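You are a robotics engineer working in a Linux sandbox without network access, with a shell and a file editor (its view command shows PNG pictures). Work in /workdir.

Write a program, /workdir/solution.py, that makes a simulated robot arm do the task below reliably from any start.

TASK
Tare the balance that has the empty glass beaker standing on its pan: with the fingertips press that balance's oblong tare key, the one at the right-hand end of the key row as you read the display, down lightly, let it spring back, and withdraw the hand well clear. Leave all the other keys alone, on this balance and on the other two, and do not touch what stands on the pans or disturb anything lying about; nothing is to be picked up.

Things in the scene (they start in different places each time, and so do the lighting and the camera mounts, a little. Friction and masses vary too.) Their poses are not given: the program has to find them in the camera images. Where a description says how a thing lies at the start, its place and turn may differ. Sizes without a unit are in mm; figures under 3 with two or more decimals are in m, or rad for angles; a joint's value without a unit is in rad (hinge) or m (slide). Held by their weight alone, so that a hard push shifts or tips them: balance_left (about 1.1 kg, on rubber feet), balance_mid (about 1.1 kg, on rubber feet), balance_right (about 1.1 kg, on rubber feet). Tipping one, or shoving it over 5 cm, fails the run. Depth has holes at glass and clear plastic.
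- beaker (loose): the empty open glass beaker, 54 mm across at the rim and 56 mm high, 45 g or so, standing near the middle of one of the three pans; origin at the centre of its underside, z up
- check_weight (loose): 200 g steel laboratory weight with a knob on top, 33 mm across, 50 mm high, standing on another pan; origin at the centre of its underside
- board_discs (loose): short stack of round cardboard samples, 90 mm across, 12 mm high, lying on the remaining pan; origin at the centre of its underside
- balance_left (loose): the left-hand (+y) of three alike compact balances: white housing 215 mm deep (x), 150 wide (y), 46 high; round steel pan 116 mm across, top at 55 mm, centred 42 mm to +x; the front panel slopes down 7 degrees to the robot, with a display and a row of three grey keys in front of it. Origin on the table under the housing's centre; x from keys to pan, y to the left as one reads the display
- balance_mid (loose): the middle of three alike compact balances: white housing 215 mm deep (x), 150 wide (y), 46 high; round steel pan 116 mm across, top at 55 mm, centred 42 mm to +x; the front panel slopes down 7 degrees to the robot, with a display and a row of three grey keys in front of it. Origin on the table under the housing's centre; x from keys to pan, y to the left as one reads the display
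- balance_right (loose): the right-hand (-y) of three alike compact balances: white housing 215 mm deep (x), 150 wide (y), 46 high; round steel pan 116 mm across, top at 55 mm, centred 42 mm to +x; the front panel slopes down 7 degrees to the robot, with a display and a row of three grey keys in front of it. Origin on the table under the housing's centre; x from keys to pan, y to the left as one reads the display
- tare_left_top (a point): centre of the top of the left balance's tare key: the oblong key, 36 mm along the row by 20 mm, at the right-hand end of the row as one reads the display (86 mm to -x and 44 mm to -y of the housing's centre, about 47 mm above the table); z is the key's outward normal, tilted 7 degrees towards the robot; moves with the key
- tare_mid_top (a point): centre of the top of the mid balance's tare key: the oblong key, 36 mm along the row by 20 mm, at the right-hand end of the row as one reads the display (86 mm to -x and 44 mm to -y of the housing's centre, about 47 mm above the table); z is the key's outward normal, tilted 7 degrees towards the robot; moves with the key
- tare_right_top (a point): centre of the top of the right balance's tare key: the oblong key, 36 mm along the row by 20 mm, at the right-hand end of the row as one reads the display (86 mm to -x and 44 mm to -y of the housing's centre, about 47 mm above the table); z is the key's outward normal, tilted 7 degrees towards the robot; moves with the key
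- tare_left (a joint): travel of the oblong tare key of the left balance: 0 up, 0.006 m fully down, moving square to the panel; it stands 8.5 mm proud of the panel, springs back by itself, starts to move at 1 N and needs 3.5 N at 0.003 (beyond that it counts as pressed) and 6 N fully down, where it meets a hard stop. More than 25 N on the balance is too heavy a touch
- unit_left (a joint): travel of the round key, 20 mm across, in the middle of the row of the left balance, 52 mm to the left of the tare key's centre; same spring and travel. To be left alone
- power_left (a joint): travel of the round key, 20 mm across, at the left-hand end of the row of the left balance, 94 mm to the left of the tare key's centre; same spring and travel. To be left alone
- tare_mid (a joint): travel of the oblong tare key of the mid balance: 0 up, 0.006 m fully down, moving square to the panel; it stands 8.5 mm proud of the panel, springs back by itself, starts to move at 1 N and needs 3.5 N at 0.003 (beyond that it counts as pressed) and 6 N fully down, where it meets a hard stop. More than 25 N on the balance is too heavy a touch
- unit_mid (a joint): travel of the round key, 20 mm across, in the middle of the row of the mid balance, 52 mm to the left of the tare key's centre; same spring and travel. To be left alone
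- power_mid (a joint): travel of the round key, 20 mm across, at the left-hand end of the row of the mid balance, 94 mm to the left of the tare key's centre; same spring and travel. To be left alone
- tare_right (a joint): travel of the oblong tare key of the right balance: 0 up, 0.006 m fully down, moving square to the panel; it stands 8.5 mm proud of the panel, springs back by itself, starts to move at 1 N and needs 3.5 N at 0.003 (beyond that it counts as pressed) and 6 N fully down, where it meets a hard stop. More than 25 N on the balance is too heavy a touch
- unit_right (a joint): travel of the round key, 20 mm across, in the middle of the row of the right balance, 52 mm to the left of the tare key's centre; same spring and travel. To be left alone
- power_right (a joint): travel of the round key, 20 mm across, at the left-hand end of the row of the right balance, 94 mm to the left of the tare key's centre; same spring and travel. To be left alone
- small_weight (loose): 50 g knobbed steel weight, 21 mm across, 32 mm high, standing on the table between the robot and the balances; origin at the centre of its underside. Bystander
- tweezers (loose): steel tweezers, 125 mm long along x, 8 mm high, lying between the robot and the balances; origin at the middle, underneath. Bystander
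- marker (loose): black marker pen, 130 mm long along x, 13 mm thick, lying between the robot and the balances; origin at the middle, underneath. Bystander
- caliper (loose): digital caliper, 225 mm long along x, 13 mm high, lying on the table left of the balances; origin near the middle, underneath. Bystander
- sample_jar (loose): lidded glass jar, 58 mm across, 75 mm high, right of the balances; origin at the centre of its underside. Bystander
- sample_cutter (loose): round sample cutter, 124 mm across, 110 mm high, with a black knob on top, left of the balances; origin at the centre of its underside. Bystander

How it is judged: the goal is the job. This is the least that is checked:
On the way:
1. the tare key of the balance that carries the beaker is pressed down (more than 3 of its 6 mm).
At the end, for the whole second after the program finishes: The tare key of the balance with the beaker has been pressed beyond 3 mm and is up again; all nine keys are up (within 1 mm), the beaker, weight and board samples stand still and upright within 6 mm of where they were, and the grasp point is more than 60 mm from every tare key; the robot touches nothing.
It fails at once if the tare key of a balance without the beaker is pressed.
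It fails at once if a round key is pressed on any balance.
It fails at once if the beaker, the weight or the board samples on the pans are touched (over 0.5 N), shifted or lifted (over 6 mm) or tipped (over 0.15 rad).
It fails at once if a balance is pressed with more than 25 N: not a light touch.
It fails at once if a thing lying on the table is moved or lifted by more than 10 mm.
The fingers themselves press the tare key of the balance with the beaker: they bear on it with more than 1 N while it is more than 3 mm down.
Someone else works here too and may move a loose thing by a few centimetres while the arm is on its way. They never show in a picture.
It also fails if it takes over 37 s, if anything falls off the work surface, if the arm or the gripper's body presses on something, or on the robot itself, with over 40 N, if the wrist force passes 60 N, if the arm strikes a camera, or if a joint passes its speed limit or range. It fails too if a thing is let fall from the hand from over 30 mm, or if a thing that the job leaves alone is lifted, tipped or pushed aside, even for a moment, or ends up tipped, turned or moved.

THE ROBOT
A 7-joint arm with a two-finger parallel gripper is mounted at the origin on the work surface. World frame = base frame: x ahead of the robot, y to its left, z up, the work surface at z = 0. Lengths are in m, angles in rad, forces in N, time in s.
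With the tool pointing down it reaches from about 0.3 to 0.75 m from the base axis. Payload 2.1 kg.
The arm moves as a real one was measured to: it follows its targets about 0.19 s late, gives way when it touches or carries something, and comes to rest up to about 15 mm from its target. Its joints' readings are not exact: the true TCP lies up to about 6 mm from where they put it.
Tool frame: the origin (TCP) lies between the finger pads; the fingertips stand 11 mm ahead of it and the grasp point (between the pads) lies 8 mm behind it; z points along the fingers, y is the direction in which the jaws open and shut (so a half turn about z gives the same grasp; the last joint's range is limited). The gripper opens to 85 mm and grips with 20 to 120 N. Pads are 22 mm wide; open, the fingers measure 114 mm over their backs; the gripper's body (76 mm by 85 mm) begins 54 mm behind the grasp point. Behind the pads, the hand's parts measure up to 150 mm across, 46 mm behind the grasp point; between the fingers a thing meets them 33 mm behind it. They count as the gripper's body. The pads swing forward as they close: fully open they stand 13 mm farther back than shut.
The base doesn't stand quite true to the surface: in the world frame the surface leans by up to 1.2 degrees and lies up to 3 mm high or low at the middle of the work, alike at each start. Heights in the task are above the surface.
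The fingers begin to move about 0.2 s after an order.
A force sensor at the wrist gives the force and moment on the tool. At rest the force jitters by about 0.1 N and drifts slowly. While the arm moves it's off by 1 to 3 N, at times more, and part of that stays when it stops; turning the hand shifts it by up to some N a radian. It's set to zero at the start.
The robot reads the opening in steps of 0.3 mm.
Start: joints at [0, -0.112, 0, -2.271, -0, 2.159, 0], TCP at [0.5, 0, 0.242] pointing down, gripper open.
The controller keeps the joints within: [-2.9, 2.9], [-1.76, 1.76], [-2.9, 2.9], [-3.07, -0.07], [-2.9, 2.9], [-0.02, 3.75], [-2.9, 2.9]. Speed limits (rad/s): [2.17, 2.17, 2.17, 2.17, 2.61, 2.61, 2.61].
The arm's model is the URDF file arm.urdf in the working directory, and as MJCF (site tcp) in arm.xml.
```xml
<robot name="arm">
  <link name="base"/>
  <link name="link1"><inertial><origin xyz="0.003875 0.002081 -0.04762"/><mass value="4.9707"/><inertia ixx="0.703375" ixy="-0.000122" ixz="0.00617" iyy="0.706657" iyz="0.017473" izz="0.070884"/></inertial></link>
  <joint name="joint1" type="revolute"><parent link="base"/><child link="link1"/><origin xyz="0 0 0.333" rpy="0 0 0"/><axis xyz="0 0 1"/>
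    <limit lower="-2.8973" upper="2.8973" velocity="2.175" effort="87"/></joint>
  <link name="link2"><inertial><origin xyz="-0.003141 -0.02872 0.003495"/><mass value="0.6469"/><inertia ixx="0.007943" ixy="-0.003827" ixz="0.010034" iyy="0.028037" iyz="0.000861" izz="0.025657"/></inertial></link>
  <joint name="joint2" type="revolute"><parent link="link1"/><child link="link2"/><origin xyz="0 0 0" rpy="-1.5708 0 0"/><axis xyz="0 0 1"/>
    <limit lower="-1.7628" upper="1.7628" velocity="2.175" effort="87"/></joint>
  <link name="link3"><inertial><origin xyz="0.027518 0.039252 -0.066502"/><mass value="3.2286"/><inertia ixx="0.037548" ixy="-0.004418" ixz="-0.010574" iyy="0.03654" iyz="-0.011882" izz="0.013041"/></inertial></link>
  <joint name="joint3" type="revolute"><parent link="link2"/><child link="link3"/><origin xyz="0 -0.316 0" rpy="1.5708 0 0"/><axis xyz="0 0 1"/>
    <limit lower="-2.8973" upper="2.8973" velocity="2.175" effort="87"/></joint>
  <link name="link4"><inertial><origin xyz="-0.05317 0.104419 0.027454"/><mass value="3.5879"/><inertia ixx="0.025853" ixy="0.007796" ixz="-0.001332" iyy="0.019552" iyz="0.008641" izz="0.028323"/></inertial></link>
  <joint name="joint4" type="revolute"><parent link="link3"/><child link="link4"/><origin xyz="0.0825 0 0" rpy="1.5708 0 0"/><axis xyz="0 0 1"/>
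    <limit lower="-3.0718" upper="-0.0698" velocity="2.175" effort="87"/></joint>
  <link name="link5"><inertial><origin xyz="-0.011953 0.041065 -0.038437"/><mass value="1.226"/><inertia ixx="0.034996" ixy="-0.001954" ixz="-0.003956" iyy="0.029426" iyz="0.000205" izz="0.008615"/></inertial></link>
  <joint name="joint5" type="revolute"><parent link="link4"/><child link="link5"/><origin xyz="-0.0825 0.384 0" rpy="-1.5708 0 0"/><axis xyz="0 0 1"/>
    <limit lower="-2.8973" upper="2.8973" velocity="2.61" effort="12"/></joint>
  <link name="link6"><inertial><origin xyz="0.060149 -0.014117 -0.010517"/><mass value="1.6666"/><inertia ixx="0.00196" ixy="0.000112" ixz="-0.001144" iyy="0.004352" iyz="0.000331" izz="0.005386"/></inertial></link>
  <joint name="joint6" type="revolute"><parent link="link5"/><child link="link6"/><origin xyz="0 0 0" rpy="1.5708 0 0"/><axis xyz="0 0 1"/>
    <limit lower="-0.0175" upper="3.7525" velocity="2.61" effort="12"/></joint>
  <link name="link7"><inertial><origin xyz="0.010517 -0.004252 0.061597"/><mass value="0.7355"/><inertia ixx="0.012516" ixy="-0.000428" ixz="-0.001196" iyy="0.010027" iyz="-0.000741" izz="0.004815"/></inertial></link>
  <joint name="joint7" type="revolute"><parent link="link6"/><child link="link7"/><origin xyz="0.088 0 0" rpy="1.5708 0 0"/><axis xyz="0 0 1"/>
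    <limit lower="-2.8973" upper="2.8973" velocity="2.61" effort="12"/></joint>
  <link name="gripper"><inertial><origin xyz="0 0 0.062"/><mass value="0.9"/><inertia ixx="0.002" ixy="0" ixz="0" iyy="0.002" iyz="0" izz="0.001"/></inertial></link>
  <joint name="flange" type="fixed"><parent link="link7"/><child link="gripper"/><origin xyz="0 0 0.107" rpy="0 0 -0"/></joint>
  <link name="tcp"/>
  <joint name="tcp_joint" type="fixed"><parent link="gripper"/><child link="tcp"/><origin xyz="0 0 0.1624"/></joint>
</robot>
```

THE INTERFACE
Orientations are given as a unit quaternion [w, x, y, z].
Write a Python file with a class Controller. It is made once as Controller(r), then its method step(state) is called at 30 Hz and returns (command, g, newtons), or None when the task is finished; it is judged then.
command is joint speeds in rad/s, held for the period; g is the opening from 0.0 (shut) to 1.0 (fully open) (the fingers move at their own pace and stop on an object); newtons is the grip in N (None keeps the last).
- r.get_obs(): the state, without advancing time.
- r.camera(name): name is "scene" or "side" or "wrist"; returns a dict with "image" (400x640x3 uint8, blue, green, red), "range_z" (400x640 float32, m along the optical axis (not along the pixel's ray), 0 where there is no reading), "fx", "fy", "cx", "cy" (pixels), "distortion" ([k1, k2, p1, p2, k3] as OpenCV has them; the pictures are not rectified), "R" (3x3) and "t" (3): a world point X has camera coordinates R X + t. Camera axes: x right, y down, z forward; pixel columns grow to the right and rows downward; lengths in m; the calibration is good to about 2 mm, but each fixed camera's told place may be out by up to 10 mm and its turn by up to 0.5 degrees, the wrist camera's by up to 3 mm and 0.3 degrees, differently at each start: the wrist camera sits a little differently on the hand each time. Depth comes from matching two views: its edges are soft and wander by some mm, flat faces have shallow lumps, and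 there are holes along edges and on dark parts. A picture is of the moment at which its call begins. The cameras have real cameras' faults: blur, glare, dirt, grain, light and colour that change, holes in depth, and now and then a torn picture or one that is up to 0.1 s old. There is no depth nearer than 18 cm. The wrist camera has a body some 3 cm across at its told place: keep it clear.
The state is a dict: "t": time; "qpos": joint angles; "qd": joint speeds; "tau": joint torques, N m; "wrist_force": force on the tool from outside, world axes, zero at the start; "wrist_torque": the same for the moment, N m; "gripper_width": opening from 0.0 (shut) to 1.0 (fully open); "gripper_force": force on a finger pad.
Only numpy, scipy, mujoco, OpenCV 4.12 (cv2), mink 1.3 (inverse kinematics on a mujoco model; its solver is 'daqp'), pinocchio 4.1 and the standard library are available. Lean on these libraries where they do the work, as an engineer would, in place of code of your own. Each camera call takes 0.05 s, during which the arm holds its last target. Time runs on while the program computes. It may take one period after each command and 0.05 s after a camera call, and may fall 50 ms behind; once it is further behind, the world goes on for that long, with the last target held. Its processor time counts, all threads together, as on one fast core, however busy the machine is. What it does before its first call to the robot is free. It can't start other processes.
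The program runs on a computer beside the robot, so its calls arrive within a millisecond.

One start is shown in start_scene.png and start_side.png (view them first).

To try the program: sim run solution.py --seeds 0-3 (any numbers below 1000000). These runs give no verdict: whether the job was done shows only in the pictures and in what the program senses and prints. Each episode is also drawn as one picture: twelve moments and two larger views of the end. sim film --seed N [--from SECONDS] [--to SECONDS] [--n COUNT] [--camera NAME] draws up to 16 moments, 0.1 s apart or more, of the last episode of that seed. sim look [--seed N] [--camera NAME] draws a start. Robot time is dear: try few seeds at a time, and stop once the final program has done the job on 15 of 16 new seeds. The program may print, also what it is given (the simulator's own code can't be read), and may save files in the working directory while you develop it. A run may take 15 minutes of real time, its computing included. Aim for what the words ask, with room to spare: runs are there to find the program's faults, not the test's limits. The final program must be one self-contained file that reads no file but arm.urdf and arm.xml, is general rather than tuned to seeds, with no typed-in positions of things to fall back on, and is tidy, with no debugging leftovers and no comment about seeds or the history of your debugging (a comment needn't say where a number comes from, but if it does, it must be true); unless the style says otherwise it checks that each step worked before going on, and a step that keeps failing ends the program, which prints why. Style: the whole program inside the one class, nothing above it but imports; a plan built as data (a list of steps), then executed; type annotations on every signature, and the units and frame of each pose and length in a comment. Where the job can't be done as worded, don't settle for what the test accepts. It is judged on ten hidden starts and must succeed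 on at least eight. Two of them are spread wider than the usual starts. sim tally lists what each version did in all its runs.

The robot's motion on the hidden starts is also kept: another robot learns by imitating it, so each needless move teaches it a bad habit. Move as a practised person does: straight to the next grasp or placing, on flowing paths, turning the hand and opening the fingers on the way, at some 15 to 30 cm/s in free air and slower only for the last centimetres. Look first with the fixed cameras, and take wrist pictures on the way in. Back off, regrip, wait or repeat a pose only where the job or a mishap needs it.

View /workdir/start_scene.png

View /workdir/start_side.png

```bash
cd /workdir; ls -la; cat arm.xml; sim --help; sim run --help; sim look --help; nproc
```

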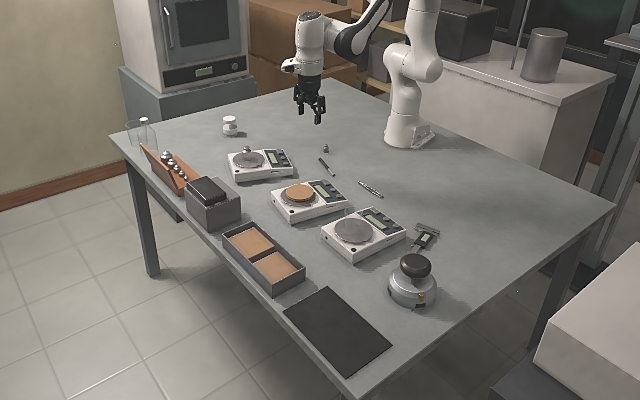

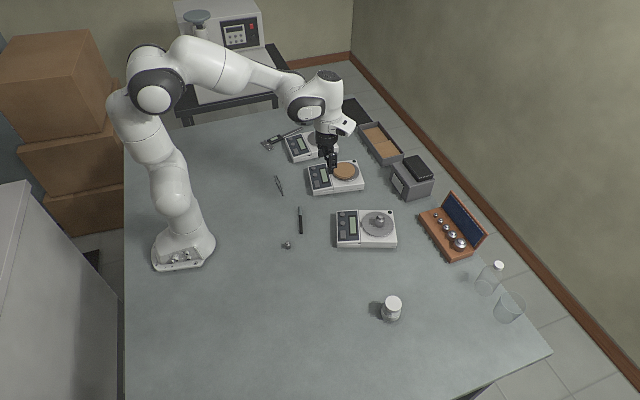

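```text
total 672
drwxr-xr-x  3 agent agent   4096 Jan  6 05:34 .
drwxr-xr-x 23 root  root    4096 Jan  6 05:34 ..
-rw-r--r--  1 agent agent   3563 Jan  1  1970 arm.urdf
-rw-r--r--  1 agent agent   2532 Jan  1  1970 arm.xml
drwxr-xr-x  2 agent agent   4096 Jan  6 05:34 pics
-rw-r--r--  1 agent agent 297211 Jan  1  1970 start_scene.png
-rw-r--r--  1 agent agent 366836 Jan  1  1970 start_side.png
<mujoco model="arm">
  <compiler angle="radian" eulerseq="XYZ"/>
  <worldbody>
    <body name="link1" pos="0 0 0.333" euler="0 0 0">
      <joint name="joint1" axis="0 0 1" range="-2.8973 2.8973" armature="0.175"/>
      <inertial pos="0.003875 0.002081 -0.04762" mass="4.9707" fullinertia="0.703375 0.706657 0.070884 -0.000122 0.00617 0.017473"/>
      <body name="link2" pos="0 0 0" euler="-1.5708 0 0">
        <joint name="joint2" axis="0 0 1" range="-1.7628 1.7628" armature="0.14"/>
        <inertial pos="-0.003141 -0.02872 0.003495" mass="0.6469" fullinertia="0.007943 0.028037 0.025657 -0.003827 0.010034 0.000861"/>
        <body name="link3" pos="0 -0.316 0" euler="1.5708 0 0">
          <joint name="joint3" axis="0 0 1" range="-2.8973 2.8973" armature="0.111"/>
          <inertial pos="0.027518 0.039252 -0.066502" mass="3.2286" fullinertia="0.037548 0.03654 0.013041 -0.004418 -0.010574 -0.011882"/>
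          <body name="link4" pos="0.0825 0 0" euler="1.5708 0 0">
            <joint name="joint4" axis="0 0 1" range="-3.0718 -0.0698" armature="0.136"/>
            <inertial pos="-0.05317 0.104419 0.027454" mass="3.5879" fullinertia="0.025853 0.019552 0.028323 0.007796 -0.001332 0.008641"/>
            <body name="link5" pos="-0.0825 0.384 0" euler="-1.5708 0 0">
              <joint name="joint5" axis="0 0 1" range="-2.8973 2.8973" armature="0.0451"/>
              <inertial pos="-0.011953 0.041065 -0.038437" mass="1.226" fullinertia="0.034996 0.029426 0.008615 -0.001954 -0.003956 0.000205"/>
              <body name="link6" pos="0 0 0" euler="1.5708 0 0">
                <joint name="joint6" axis="0 0 1" range="-0.0175 3.7525" armature="0.0313"/>
                <inertial pos="0.060149 -0.014117 -0.010517" mass="1.6666" fullinertia="0.00196 0.004352 0.005386 0.000112 -0.001144 0.000331"/>
                <body name="link7" pos="0.088 0 0" euler="1.5708 0 0">
                  <joint name="joint7" axis="0 0 1" range="-2.8973 2.8973" armature="0.0281"/>
                  <inertial pos="0.010517 -0.004252 0.061597" mass="0.7355" fullinertia="0.012516 0.010027 0.004815 -0.000428 -0.001196 -0.000741"/>
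                  <body name="gripper" pos="0 0 0.107" euler="0 0 -0">
                    <inertial pos="0 0 0.062" mass="0.9" diaginertia="0.002 0.002 0.001"/>
                    <site name="tcp" pos="0 0 0.1624"/>
                  </body>
                </body>
              </body>
            </body>
          </body>
        </body>
      </body>
    </body>
  </worldbody>
</mujoco>usage: sim [-h] {run,look,film,tally} ...

positional arguments:
  {run,look,film,tally}

options:
  -h, --help            show this help message and exit
usage: sim run [-h] [--seeds SEEDS] [--film] program

positional arguments:
  program

options:
  -h, --help     show this help message and exit
  --seeds SEEDS
  --film
usage: sim look [-h] [--seed SEED] [--camera CAMERA]

options:
  -h, --help       show this help message and exit
  --seed SEED
  --camera CAMERA
4
```

```bash
cd /workdir; mkdir -p data; cat > probe.py <<'E'
import numpy as np, pickle, os, time
class Controller:
    def __init__(s,r): s.r=r
    def step(s,st):
        d={n:s.r.camera(n) for n in ("scene","side","wrist")}
        d['more']=[{n:s.r.camera(n) for n in ("scene","side","wrist")}]
        d['st']=st
        name='data/p_%d.pkl'%int(abs(d['scene']['t'][0])*1e6)
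        pickle.dump(d,open(name,'wb')); print(name,st)
        for n in ("scene","side","wrist"):
            c=d[n]; print(n,c['fx'],c['fy'],c['cx'],c['cy'],c['distortion'],-np.array(c['R']).T@c['t'],np.round(c['R'],3).tolist())
        return None
E
sim run probe.py --seeds 0-3; sim look --seed 0 --camera wrist; ls pics data
```

```text
seed 0: ran (1.6 s)
  peaks (forces smoothed over 0.04 s; joint_speed as a share of its limit): {'wrist_N': 0.05, 'joint_speed': 0.0}
  printed:
    data/p_340021.pkl {'t': 0.0, 'qpos': array([-6.72323843e-06, -1.11981220e-01,  1.32873708e-05, -2.26984103e+00,
           -3.80478649e-07,  2.15944577e+00,  1.34788483e-05]), 'qd': array([-6.46159585e-04, -6.72362781e-04, -4.61987981e-04,  3.89024373e-04,
            5.57950151e-04,  1.51178958e-03, -1.84380896e-05]), 'tau': array([ -0.27047669, -26.45343318,  -0.37955144,  22.09893696,
             0.56987103,   2.35656808,  -0.03688777]), 'wrist_force': array([0., 0., 0.]), 'wrist_torque': array([-0.00377916, -0.0024445 , -0.00568445]), 'gripper_force': 0.0, 'gripper_width': 0.9985011709601873}
    scene 487.3 487.3 311.8 169.8 [ 0.16 -0.22  0.    0.    0.  ] [1.41335048 1.15617194 0.98252197] [[-0.768, 0.64, 0.006], [0.341, 0.417, -0.842], [-0.541, -0.645, -0.539]]
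    side 366.73 366.79 320.78 191.74 [-3.283e-02  3.659e-02 -2.300e-04  3.000e-05 -1.260e-02] [ 0.14421446 -0.8946993   1.05402738] [[0.938, -0.347, 0.013], [-0.237, -0.667, -0.707], [0.254, 0.659, -0.708]]
    wrist 386.78 386.3 323.41 203.35 [-0.05493  0.06503  0.00039  0.0004  -0.02088] [ 0.42588068 -0.01461426  0.37521161] [[0.001, 1.0, 0.0], [0.956, -0.001, 0.294], [0.294, -0.0, -0.956]]
seed 1: ran (1.6 s)
  peaks (forces smoothed over 0.04 s; joint_speed as a share of its limit): {'wrist_N': 0.05, 'joint_speed': 0.0}
  printed:
    data/p_341877.pkl {'t': 0.0, 'qpos': array([ 1.71581168e-06, -1.11973486e-01,  1.51836556e-06, -2.26984943e+00,
            2.00344930e-06,  2.15946809e+00, -3.20155051e-06]), 'qd': array([-0.00053899, -0.00040018,  0.0009363 ,  0.00102306,  0.00064995,
            0.00095547,  0.00019154]), 'tau': array([ -0.26866449, -26.43994872,  -0.37306897,  22.1149887 ,
             0.58188282,   2.36174706,  -0.0370989 ]), 'wrist_force': array([0., 0., 0.]), 'wrist_torque': array([ 0.00560948, -0.01283422,  0.00379714]), 'gripper_force': 0.0, 'gripper_width': 0.9985011709601873}
    scene 487.3 487.3 311.8 169.8 [ 0.16 -0.22  0.    0.    0.  ] [1.41854856 1.13636648 0.94018568] [[-0.761, 0.648, 0.002], [0.344, 0.407, -0.846], [-0.549, -0.644, -0.533]]
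    side 366.73 366.79 320.78 191.74 [-3.283e-02  3.659e-02 -2.300e-04  3.000e-05 -1.260e-02] [ 0.14365402 -0.88094196  1.06906338] [[0.928, -0.373, -0.01], [-0.273, -0.661, -0.699], [0.254, 0.651, -0.715]]
    wrist 386.78 386.3 323.41 203.35 [-0.05493  0.06503  0.00039  0.0004  -0.02088] [ 0.42588094 -0.01461196  0.3752111 ] [[0.001, 1.0, 0.0], [0.956, -0.001, 0.294], [0.294, -0.0, -0.956]]
seed 2: ran (1.6 s)
  peaks (forces smoothed over 0.04 s; joint_speed as a share of its limit): {'wrist_N': 0.05, 'joint_speed': 0.0}
  printed:
    data/p_361528.pkl {'t': 0.0, 'qpos': array([ 1.30747580e-05, -1.11973198e-01,  6.94602112e-06, -2.26984182e+00,
           -7.17803473e-06,  2.15947486e+00,  2.42257138e-06]), 'qd': array([ 5.43617410e-04, -1.07759231e-04,  5.84207659e-04, -1.45286342e-04,
            5.59474207e-04,  5.81511387e-04, -3.50173469e-05]), 'tau': array([ -0.27071995, -26.45232593,  -0.39322256,  22.09878988,
             0.57356524,   2.35748325,  -0.05147334]), 'wrist_force': array([0., 0., 0.]), 'wrist_torque': array([ 0.00141273,  0.00737029, -0.00401414]), 'gripper_force': 0.0, 'gripper_width': 0.9985011709601873}
    scene 487.3 487.3 311.8 169.8 [ 0.16 -0.22  0.    0.    0.  ] [1.43166414 1.16573913 0.96471375] [[-0.762, 0.647, -0.026], [0.362, 0.393, -0.845], [-0.537, -0.653, -0.534]]
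    side 366.73 366.79 320.78 191.74 [-3.283e-02  3.659e-02 -2.300e-04  3.000e-05 -1.260e-02] [ 0.14067561 -0.87478042  1.09154819] [[0.93, -0.366, 0.022], [-0.25, -0.679, -0.69], [0.268, 0.637, -0.723]]
    wrist 386.78 386.3 323.41 203.35 [-0.05493  0.06503  0.00039  0.0004  -0.02088] [ 0.4258793  -0.01460893  0.37521061] [[0.001, 1.0, 0.0], [0.956, -0.001, 0.294], [0.294, -0.0, -0.956]]
seed 3: ran (1.6 s)
  peaks (forces smoothed over 0.04 s; joint_speed as a share of its limit): {'wrist_N': 0.05, 'joint_speed': 0.0}
  printed:
    data/p_370566.pkl {'t': 0.0, 'qpos': array([ 4.88988681e-06, -1.11974716e-01, -1.48285187e-06, -2.26984278e+00,
            1.33615154e-05,  2.15946365e+00,  5.08364398e-06]), 'qd': array([ 1.61051158e-04,  3.68882747e-05,  3.57030704e-07,  2.53569952e-05,
            2.04396259e-04, -4.67818683e-05, -1.30593784e-04]), 'tau': array([ -0.25702971, -26.4465676 ,  -0.38618248,  22.08647516,
             0.57321467,   2.36530997,  -0.03428463]), 'wrist_force': array([0., 0., 0.]), 'wrist_torque': array([-0.00373335, -0.00519003, -0.00793646]), 'gripper_force': 0.0, 'gripper_width': 0.9985011709601873}
    scene 487.3 487.3 311.8 169.8 [ 0.16 -0.22  0.    0.    0.  ] [1.4321657  1.15118623 0.96613502] [[-0.766, 0.643, -0.014], [0.352, 0.401, -0.846], [-0.538, -0.653, -0.534]]
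    side 366.73 366.79 320.78 191.74 [-3.283e-02  3.659e-02 -2.300e-04  3.000e-05 -1.260e-02] [ 0.12363072 -0.86703714  1.05656972] [[0.931, -0.364, 0.022], [-0.246, -0.672, -0.699], [0.269, 0.645, -0.715]]
    wrist 386.78 386.3 323.41 203.35 [-0.05493  0.06503  0.00039  0.0004  -0.02088] [ 0.42588081 -0.01461271  0.37521127] [[0.001, 1.0, 0.0], [0.956, -0.001, 0.294], [0.294, -0.0, -0.956]]
4 run
picture: /workdir/pics/look_1.png
data:
p_340021.pkl
p_341877.pkl
p_361528.pkl
p_370566.pkl

pics:
look_1.png
```

```bash
cd /workdir; cat > v.py <<'E'
import pickle,glob,cv2,numpy as np
rows=[]
for f in sorted(glob.glob('data/p_*')):
    d=pickle.load(open(f,'rb')); c=d['wrist']
    z=cv2.applyColorMap(np.clip((c['range_z']-.25)/.25*255,0,255).astype('u1'),cv2.COLORMAP_TURBO); z[c['range_z']==0]=0
    rows.append(np.hstack([c['image'],z]))
cv2.imwrite('a.png',np.vstack(rows))
rows=[]
for f in sorted(glob.glob('data/p_*')):
    d=pickle.load(open(f,'rb')); r=[]
    for n,(x,y) in (('scene',(215,120)),('side',(240,110))):
        c=d[n]; K=np.array([[c['fx'],0,c['cx']],[0,c['fy'],c['cy']],[0,0,1]])
        u,v=np.meshgrid(np.arange(640.),np.arange(400.))
        p=cv2.undistortPoints(np.stack([u,v],-1).reshape(-1,1,2),K,np.array(c['distortion'])).reshape(400,640,2)
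        P=(np.dstack([p,np.ones((400,640))])*c['range_z'][...,None]-c['t'])@c['R']
        z=cv2.applyColorMap(np.clip((P[...,2]+.02)/.14*255,0,255).astype('u1'),cv2.COLORMAP_TURBO); z[c['range_z']==0]=0
        for im in (c['image'],z): r.append(cv2.resize(im[y:y+160,x:x+210],None,fx=2.3,fy=2.3,interpolation=cv2.INTER_CUBIC))
    rows.append(np.hstack(r))
cv2.imwrite('b.png',np.vstack(rows))
E
python v.py
```

View /workdir/a.png

View /workdir/b.png

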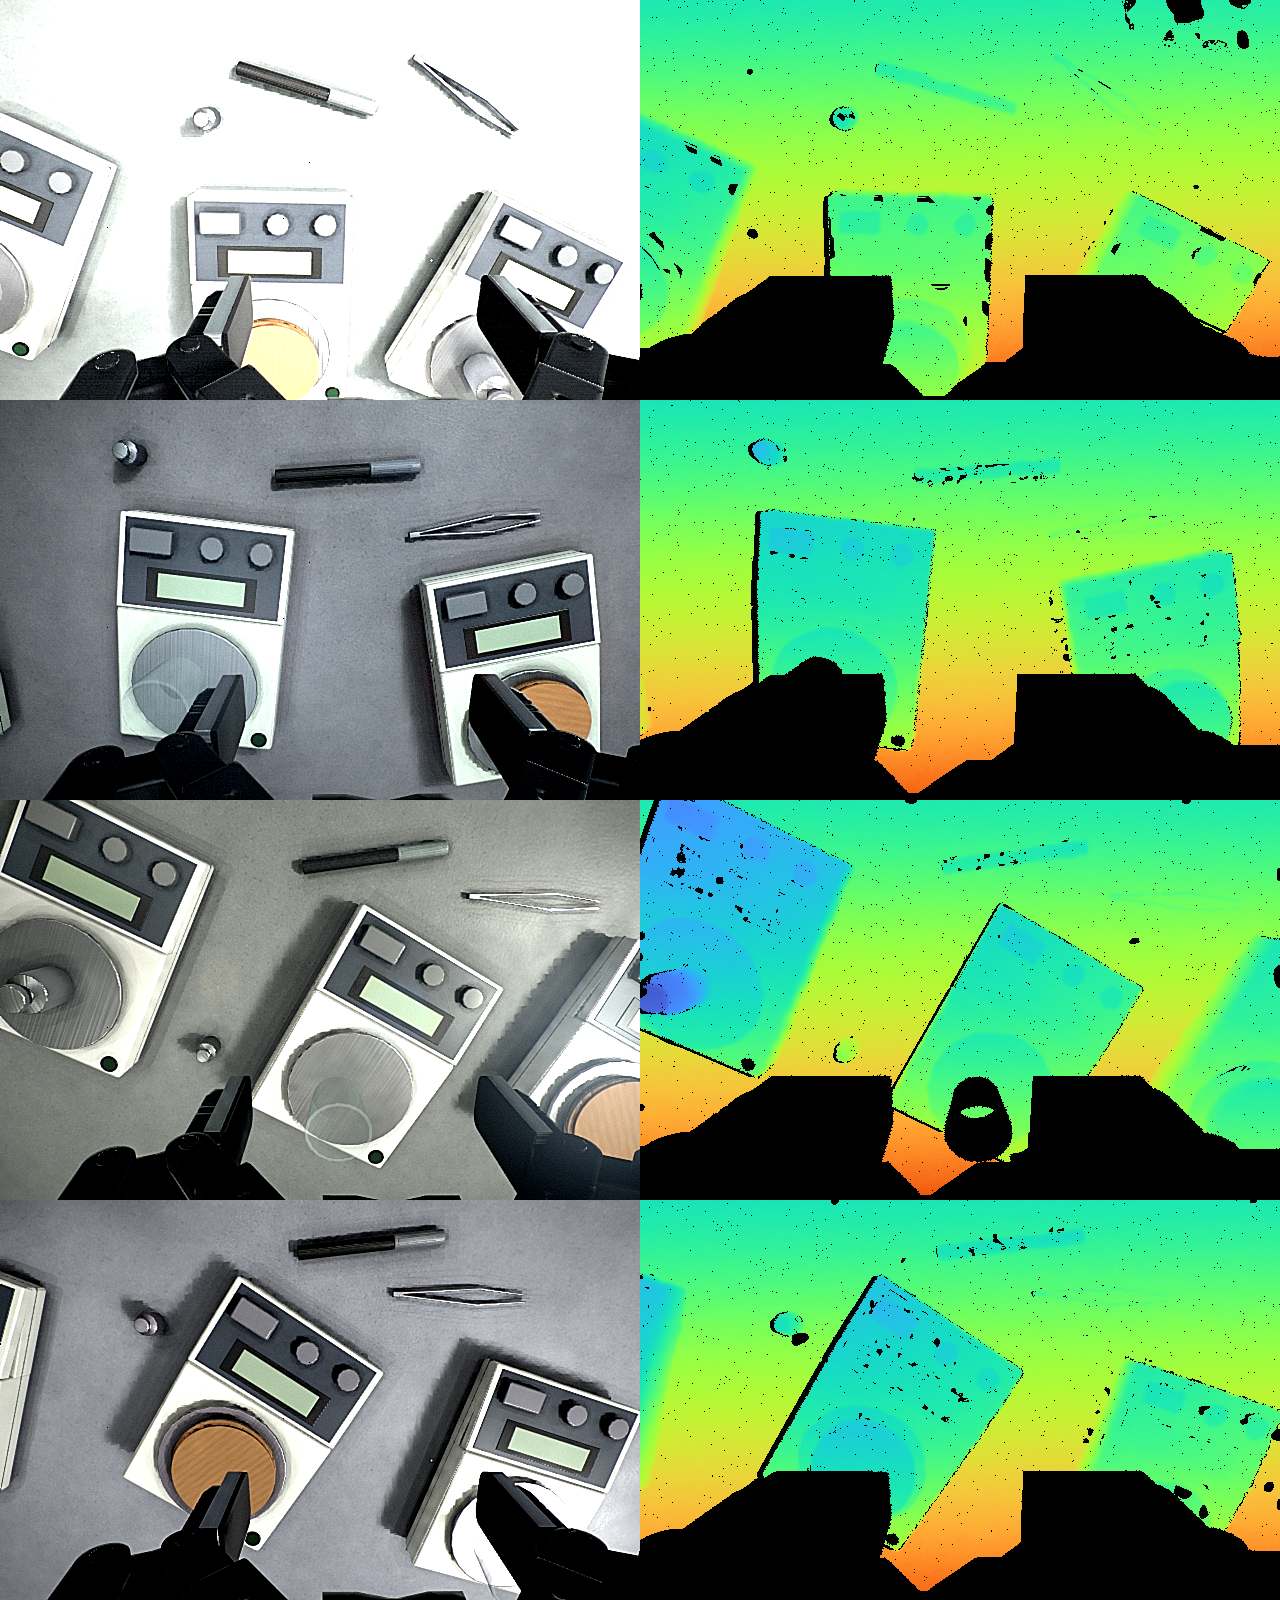

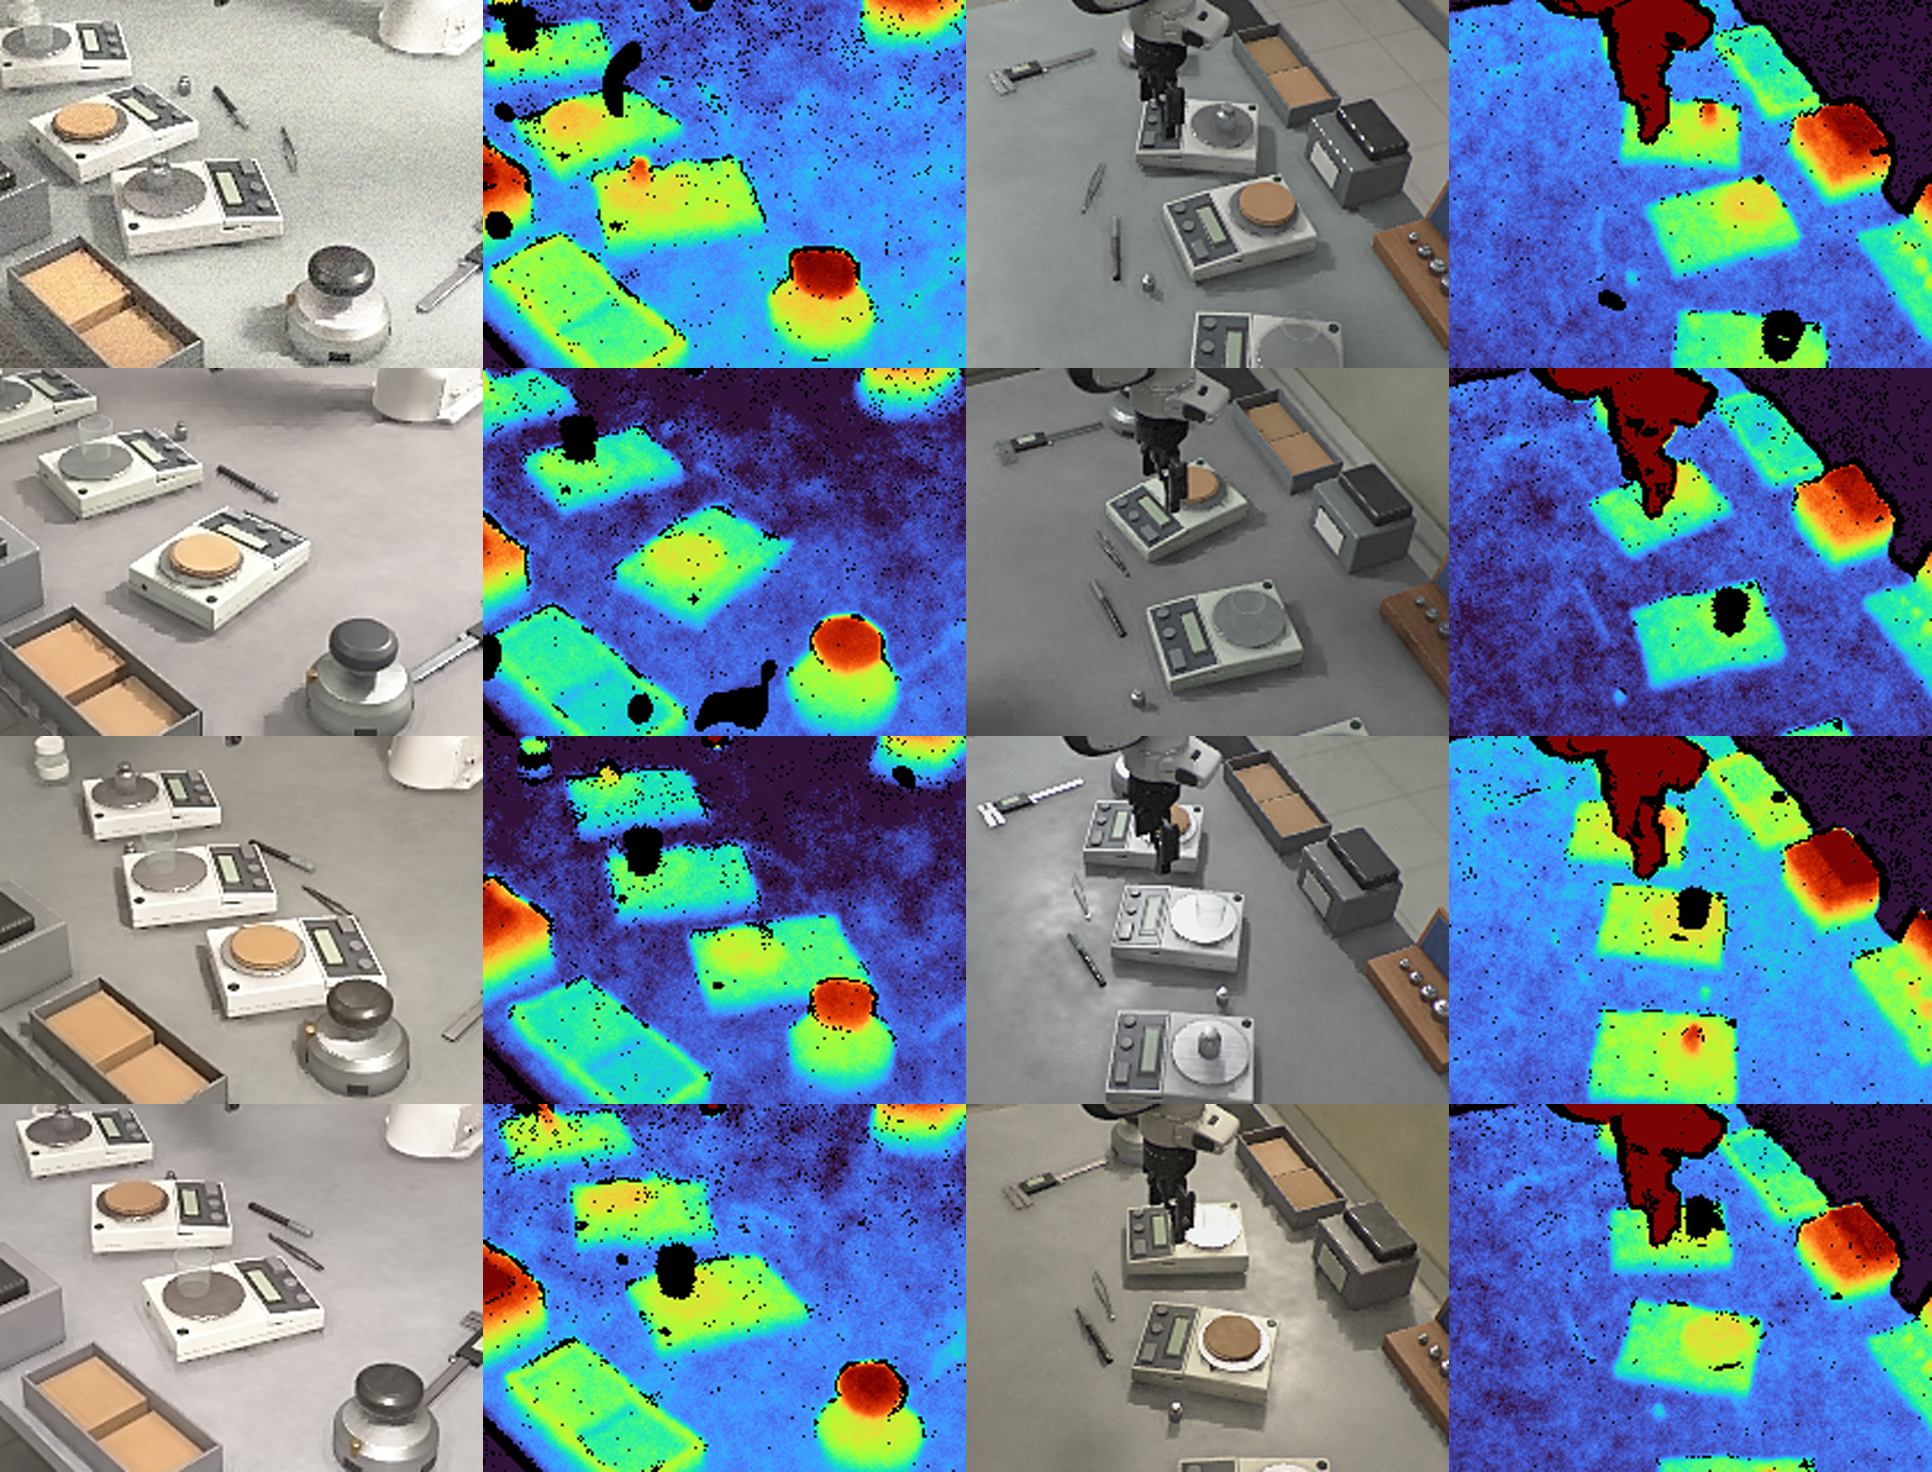

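```bash
cd /workdir; cat > m.py <<'E'
import pickle,glob,cv2,numpy as np
fs=sorted(glob.glob('data/p_*'))
def K(c): return np.array([[c['fx'],0,c['cx']],[0,c['fy'],c['cy']],[0,0,1]])
def un(c,u,v):
    z=c['range_z'][v-3:v+4,u-3:u+4]; z=np.median(z[z>0])
    p=cv2.undistortPoints(np.array([[[u,v]]],float),K(c),np.array(c['distortion']))[0,0]
    return (np.r_[p,1]*z-c['t'])@c['R']
out=[]
for i,a,b in ((1,(150,142),(261,153)),(2,(382,143),(471,198)),(3,(253,117),(348,180)),(0,(219,223),(324,225))):
    c=pickle.load(open(fs[i],'rb'))['wrist']
    A,B=un(c,*a),un(c,*b); print(A,B,np.linalg.norm(A-B))
    ey=B-A; ey[2]=0; ey/=np.linalg.norm(ey); ez=np.array([0,0,1.]); ex=np.cross(ey,ez)
    O=A+.086*ex+.044*ey-.047*ez
    Y,X=np.meshgrid(np.arange(-90,90,.4)/1e3,np.arange(-120,120,.4)/1e3)
    Z=np.minimum(.046,.0385+(X+.085)*np.tan(np.radians(7)))
    P=O+X[...,None]*ex+Y[...,None]*ey+Z[...,None]*ez
    uv=cv2.projectPoints(P.reshape(-1,3),cv2.Rodrigues(np.array(c['R']))[0],np.array(c['t']),K(c),np.array(c['distortion']))[0].reshape(*X.shape,2).astype('f4')
    im=cv2.remap(c['image'],uv,None,cv2.INTER_CUBIC)
    print([ (x,round((un(c,*np.round(uv[int((x+120)/.4),int((90-15)/.4)]).astype(int))-O)[2]*1e3,1)) for x in (-119,-100,-90,-70,-50,-30,-20,0)])
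    for k in range(-120,120,10):
        r=int((k+120)/.4); cv2.line(im,(0,r),(12,r),(0,0,255)); cv2.putText(im,str(k),(12,r+3),0,.3,(0,0,255))
        for j in range(-80,90,10): cv2.circle(im,(int((j+90)/.4),r),1,(0,0,255) if j else (255,0,0),-1)
    out.append(im)
cv2.imwrite('a.png',np.hstack(out))
E
python m.py; sim run probe.py --seeds 4-11 | grep -o "seed.*\|data/p_[0-9]*"
```

View /workdir/a.png

```text
[ 0.47094953 -0.15995486  0.05340544] [ 0.48076318 -0.06708246  0.05293   ] 0.09339066354186258
[(-119, np.float64(-1.5)), (-100, np.float64(36.7)), (-90, np.float64(38.2)), (-70, np.float64(41.2)), (-50, np.float64(45.6)), (-30, np.float64(47.1)), (-20, np.float64(46.9)), (0, np.float64(56.4))]
[0.4728021  0.03455617 0.05071508] [0.52058937 0.11454572 0.05222872] 0.09318927755470274
[(-119, np.float64(-0.8)), (-100, np.float64(37.2)), (-90, np.float64(38.9)), (-70, np.float64(41.7)), (-50, np.float64(46.0)), (-30, np.float64(47.5)), (-20, np.float64(47.4)), (0, np.float64(56.7))]
[ 0.45096895 -0.07228801  0.05294672] [0.50398775 0.00632407 0.05391817] 0.09482508525063502
[(-119, np.float64(-0.3)), (-100, np.float64(37.3)), (-90, np.float64(39.0)), (-70, np.float64(41.9)), (-50, np.float64(46.0)), (-30, np.float64(47.7)), (-20, np.float64(47.7)), (0, np.float64(57.9))]
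[ 0.54341881 -0.10764027  0.05271304] [ 0.54562152 -0.01419099  0.05200187] 0.09347793870031151
[(-119, np.float64(-1.8)), (-100, np.float64(36.5)), (-90, np.float64(37.9)), (-70, np.float64(41.2)), (-50, np.float64(45.5)), (-30, np.float64(46.8)), (-20, np.float64(46.8)), (0, np.float64(56.6))]
seed 4: ran (1.6 s)
data/p_326731
seed 5: ran (1.6 s)
data/p_384252
seed 6: ran (1.6 s)
data/p_354385
seed 7: ran (1.6 s)
data/p_353407
seed 8: ran (1.6 s)
data/p_353288
seed 9: ran (1.6 s)
data/p_358827
seed 10: ran (1.6 s)
data/p_363089
seed 11: ran (1.6 s)
data/p_348320
```

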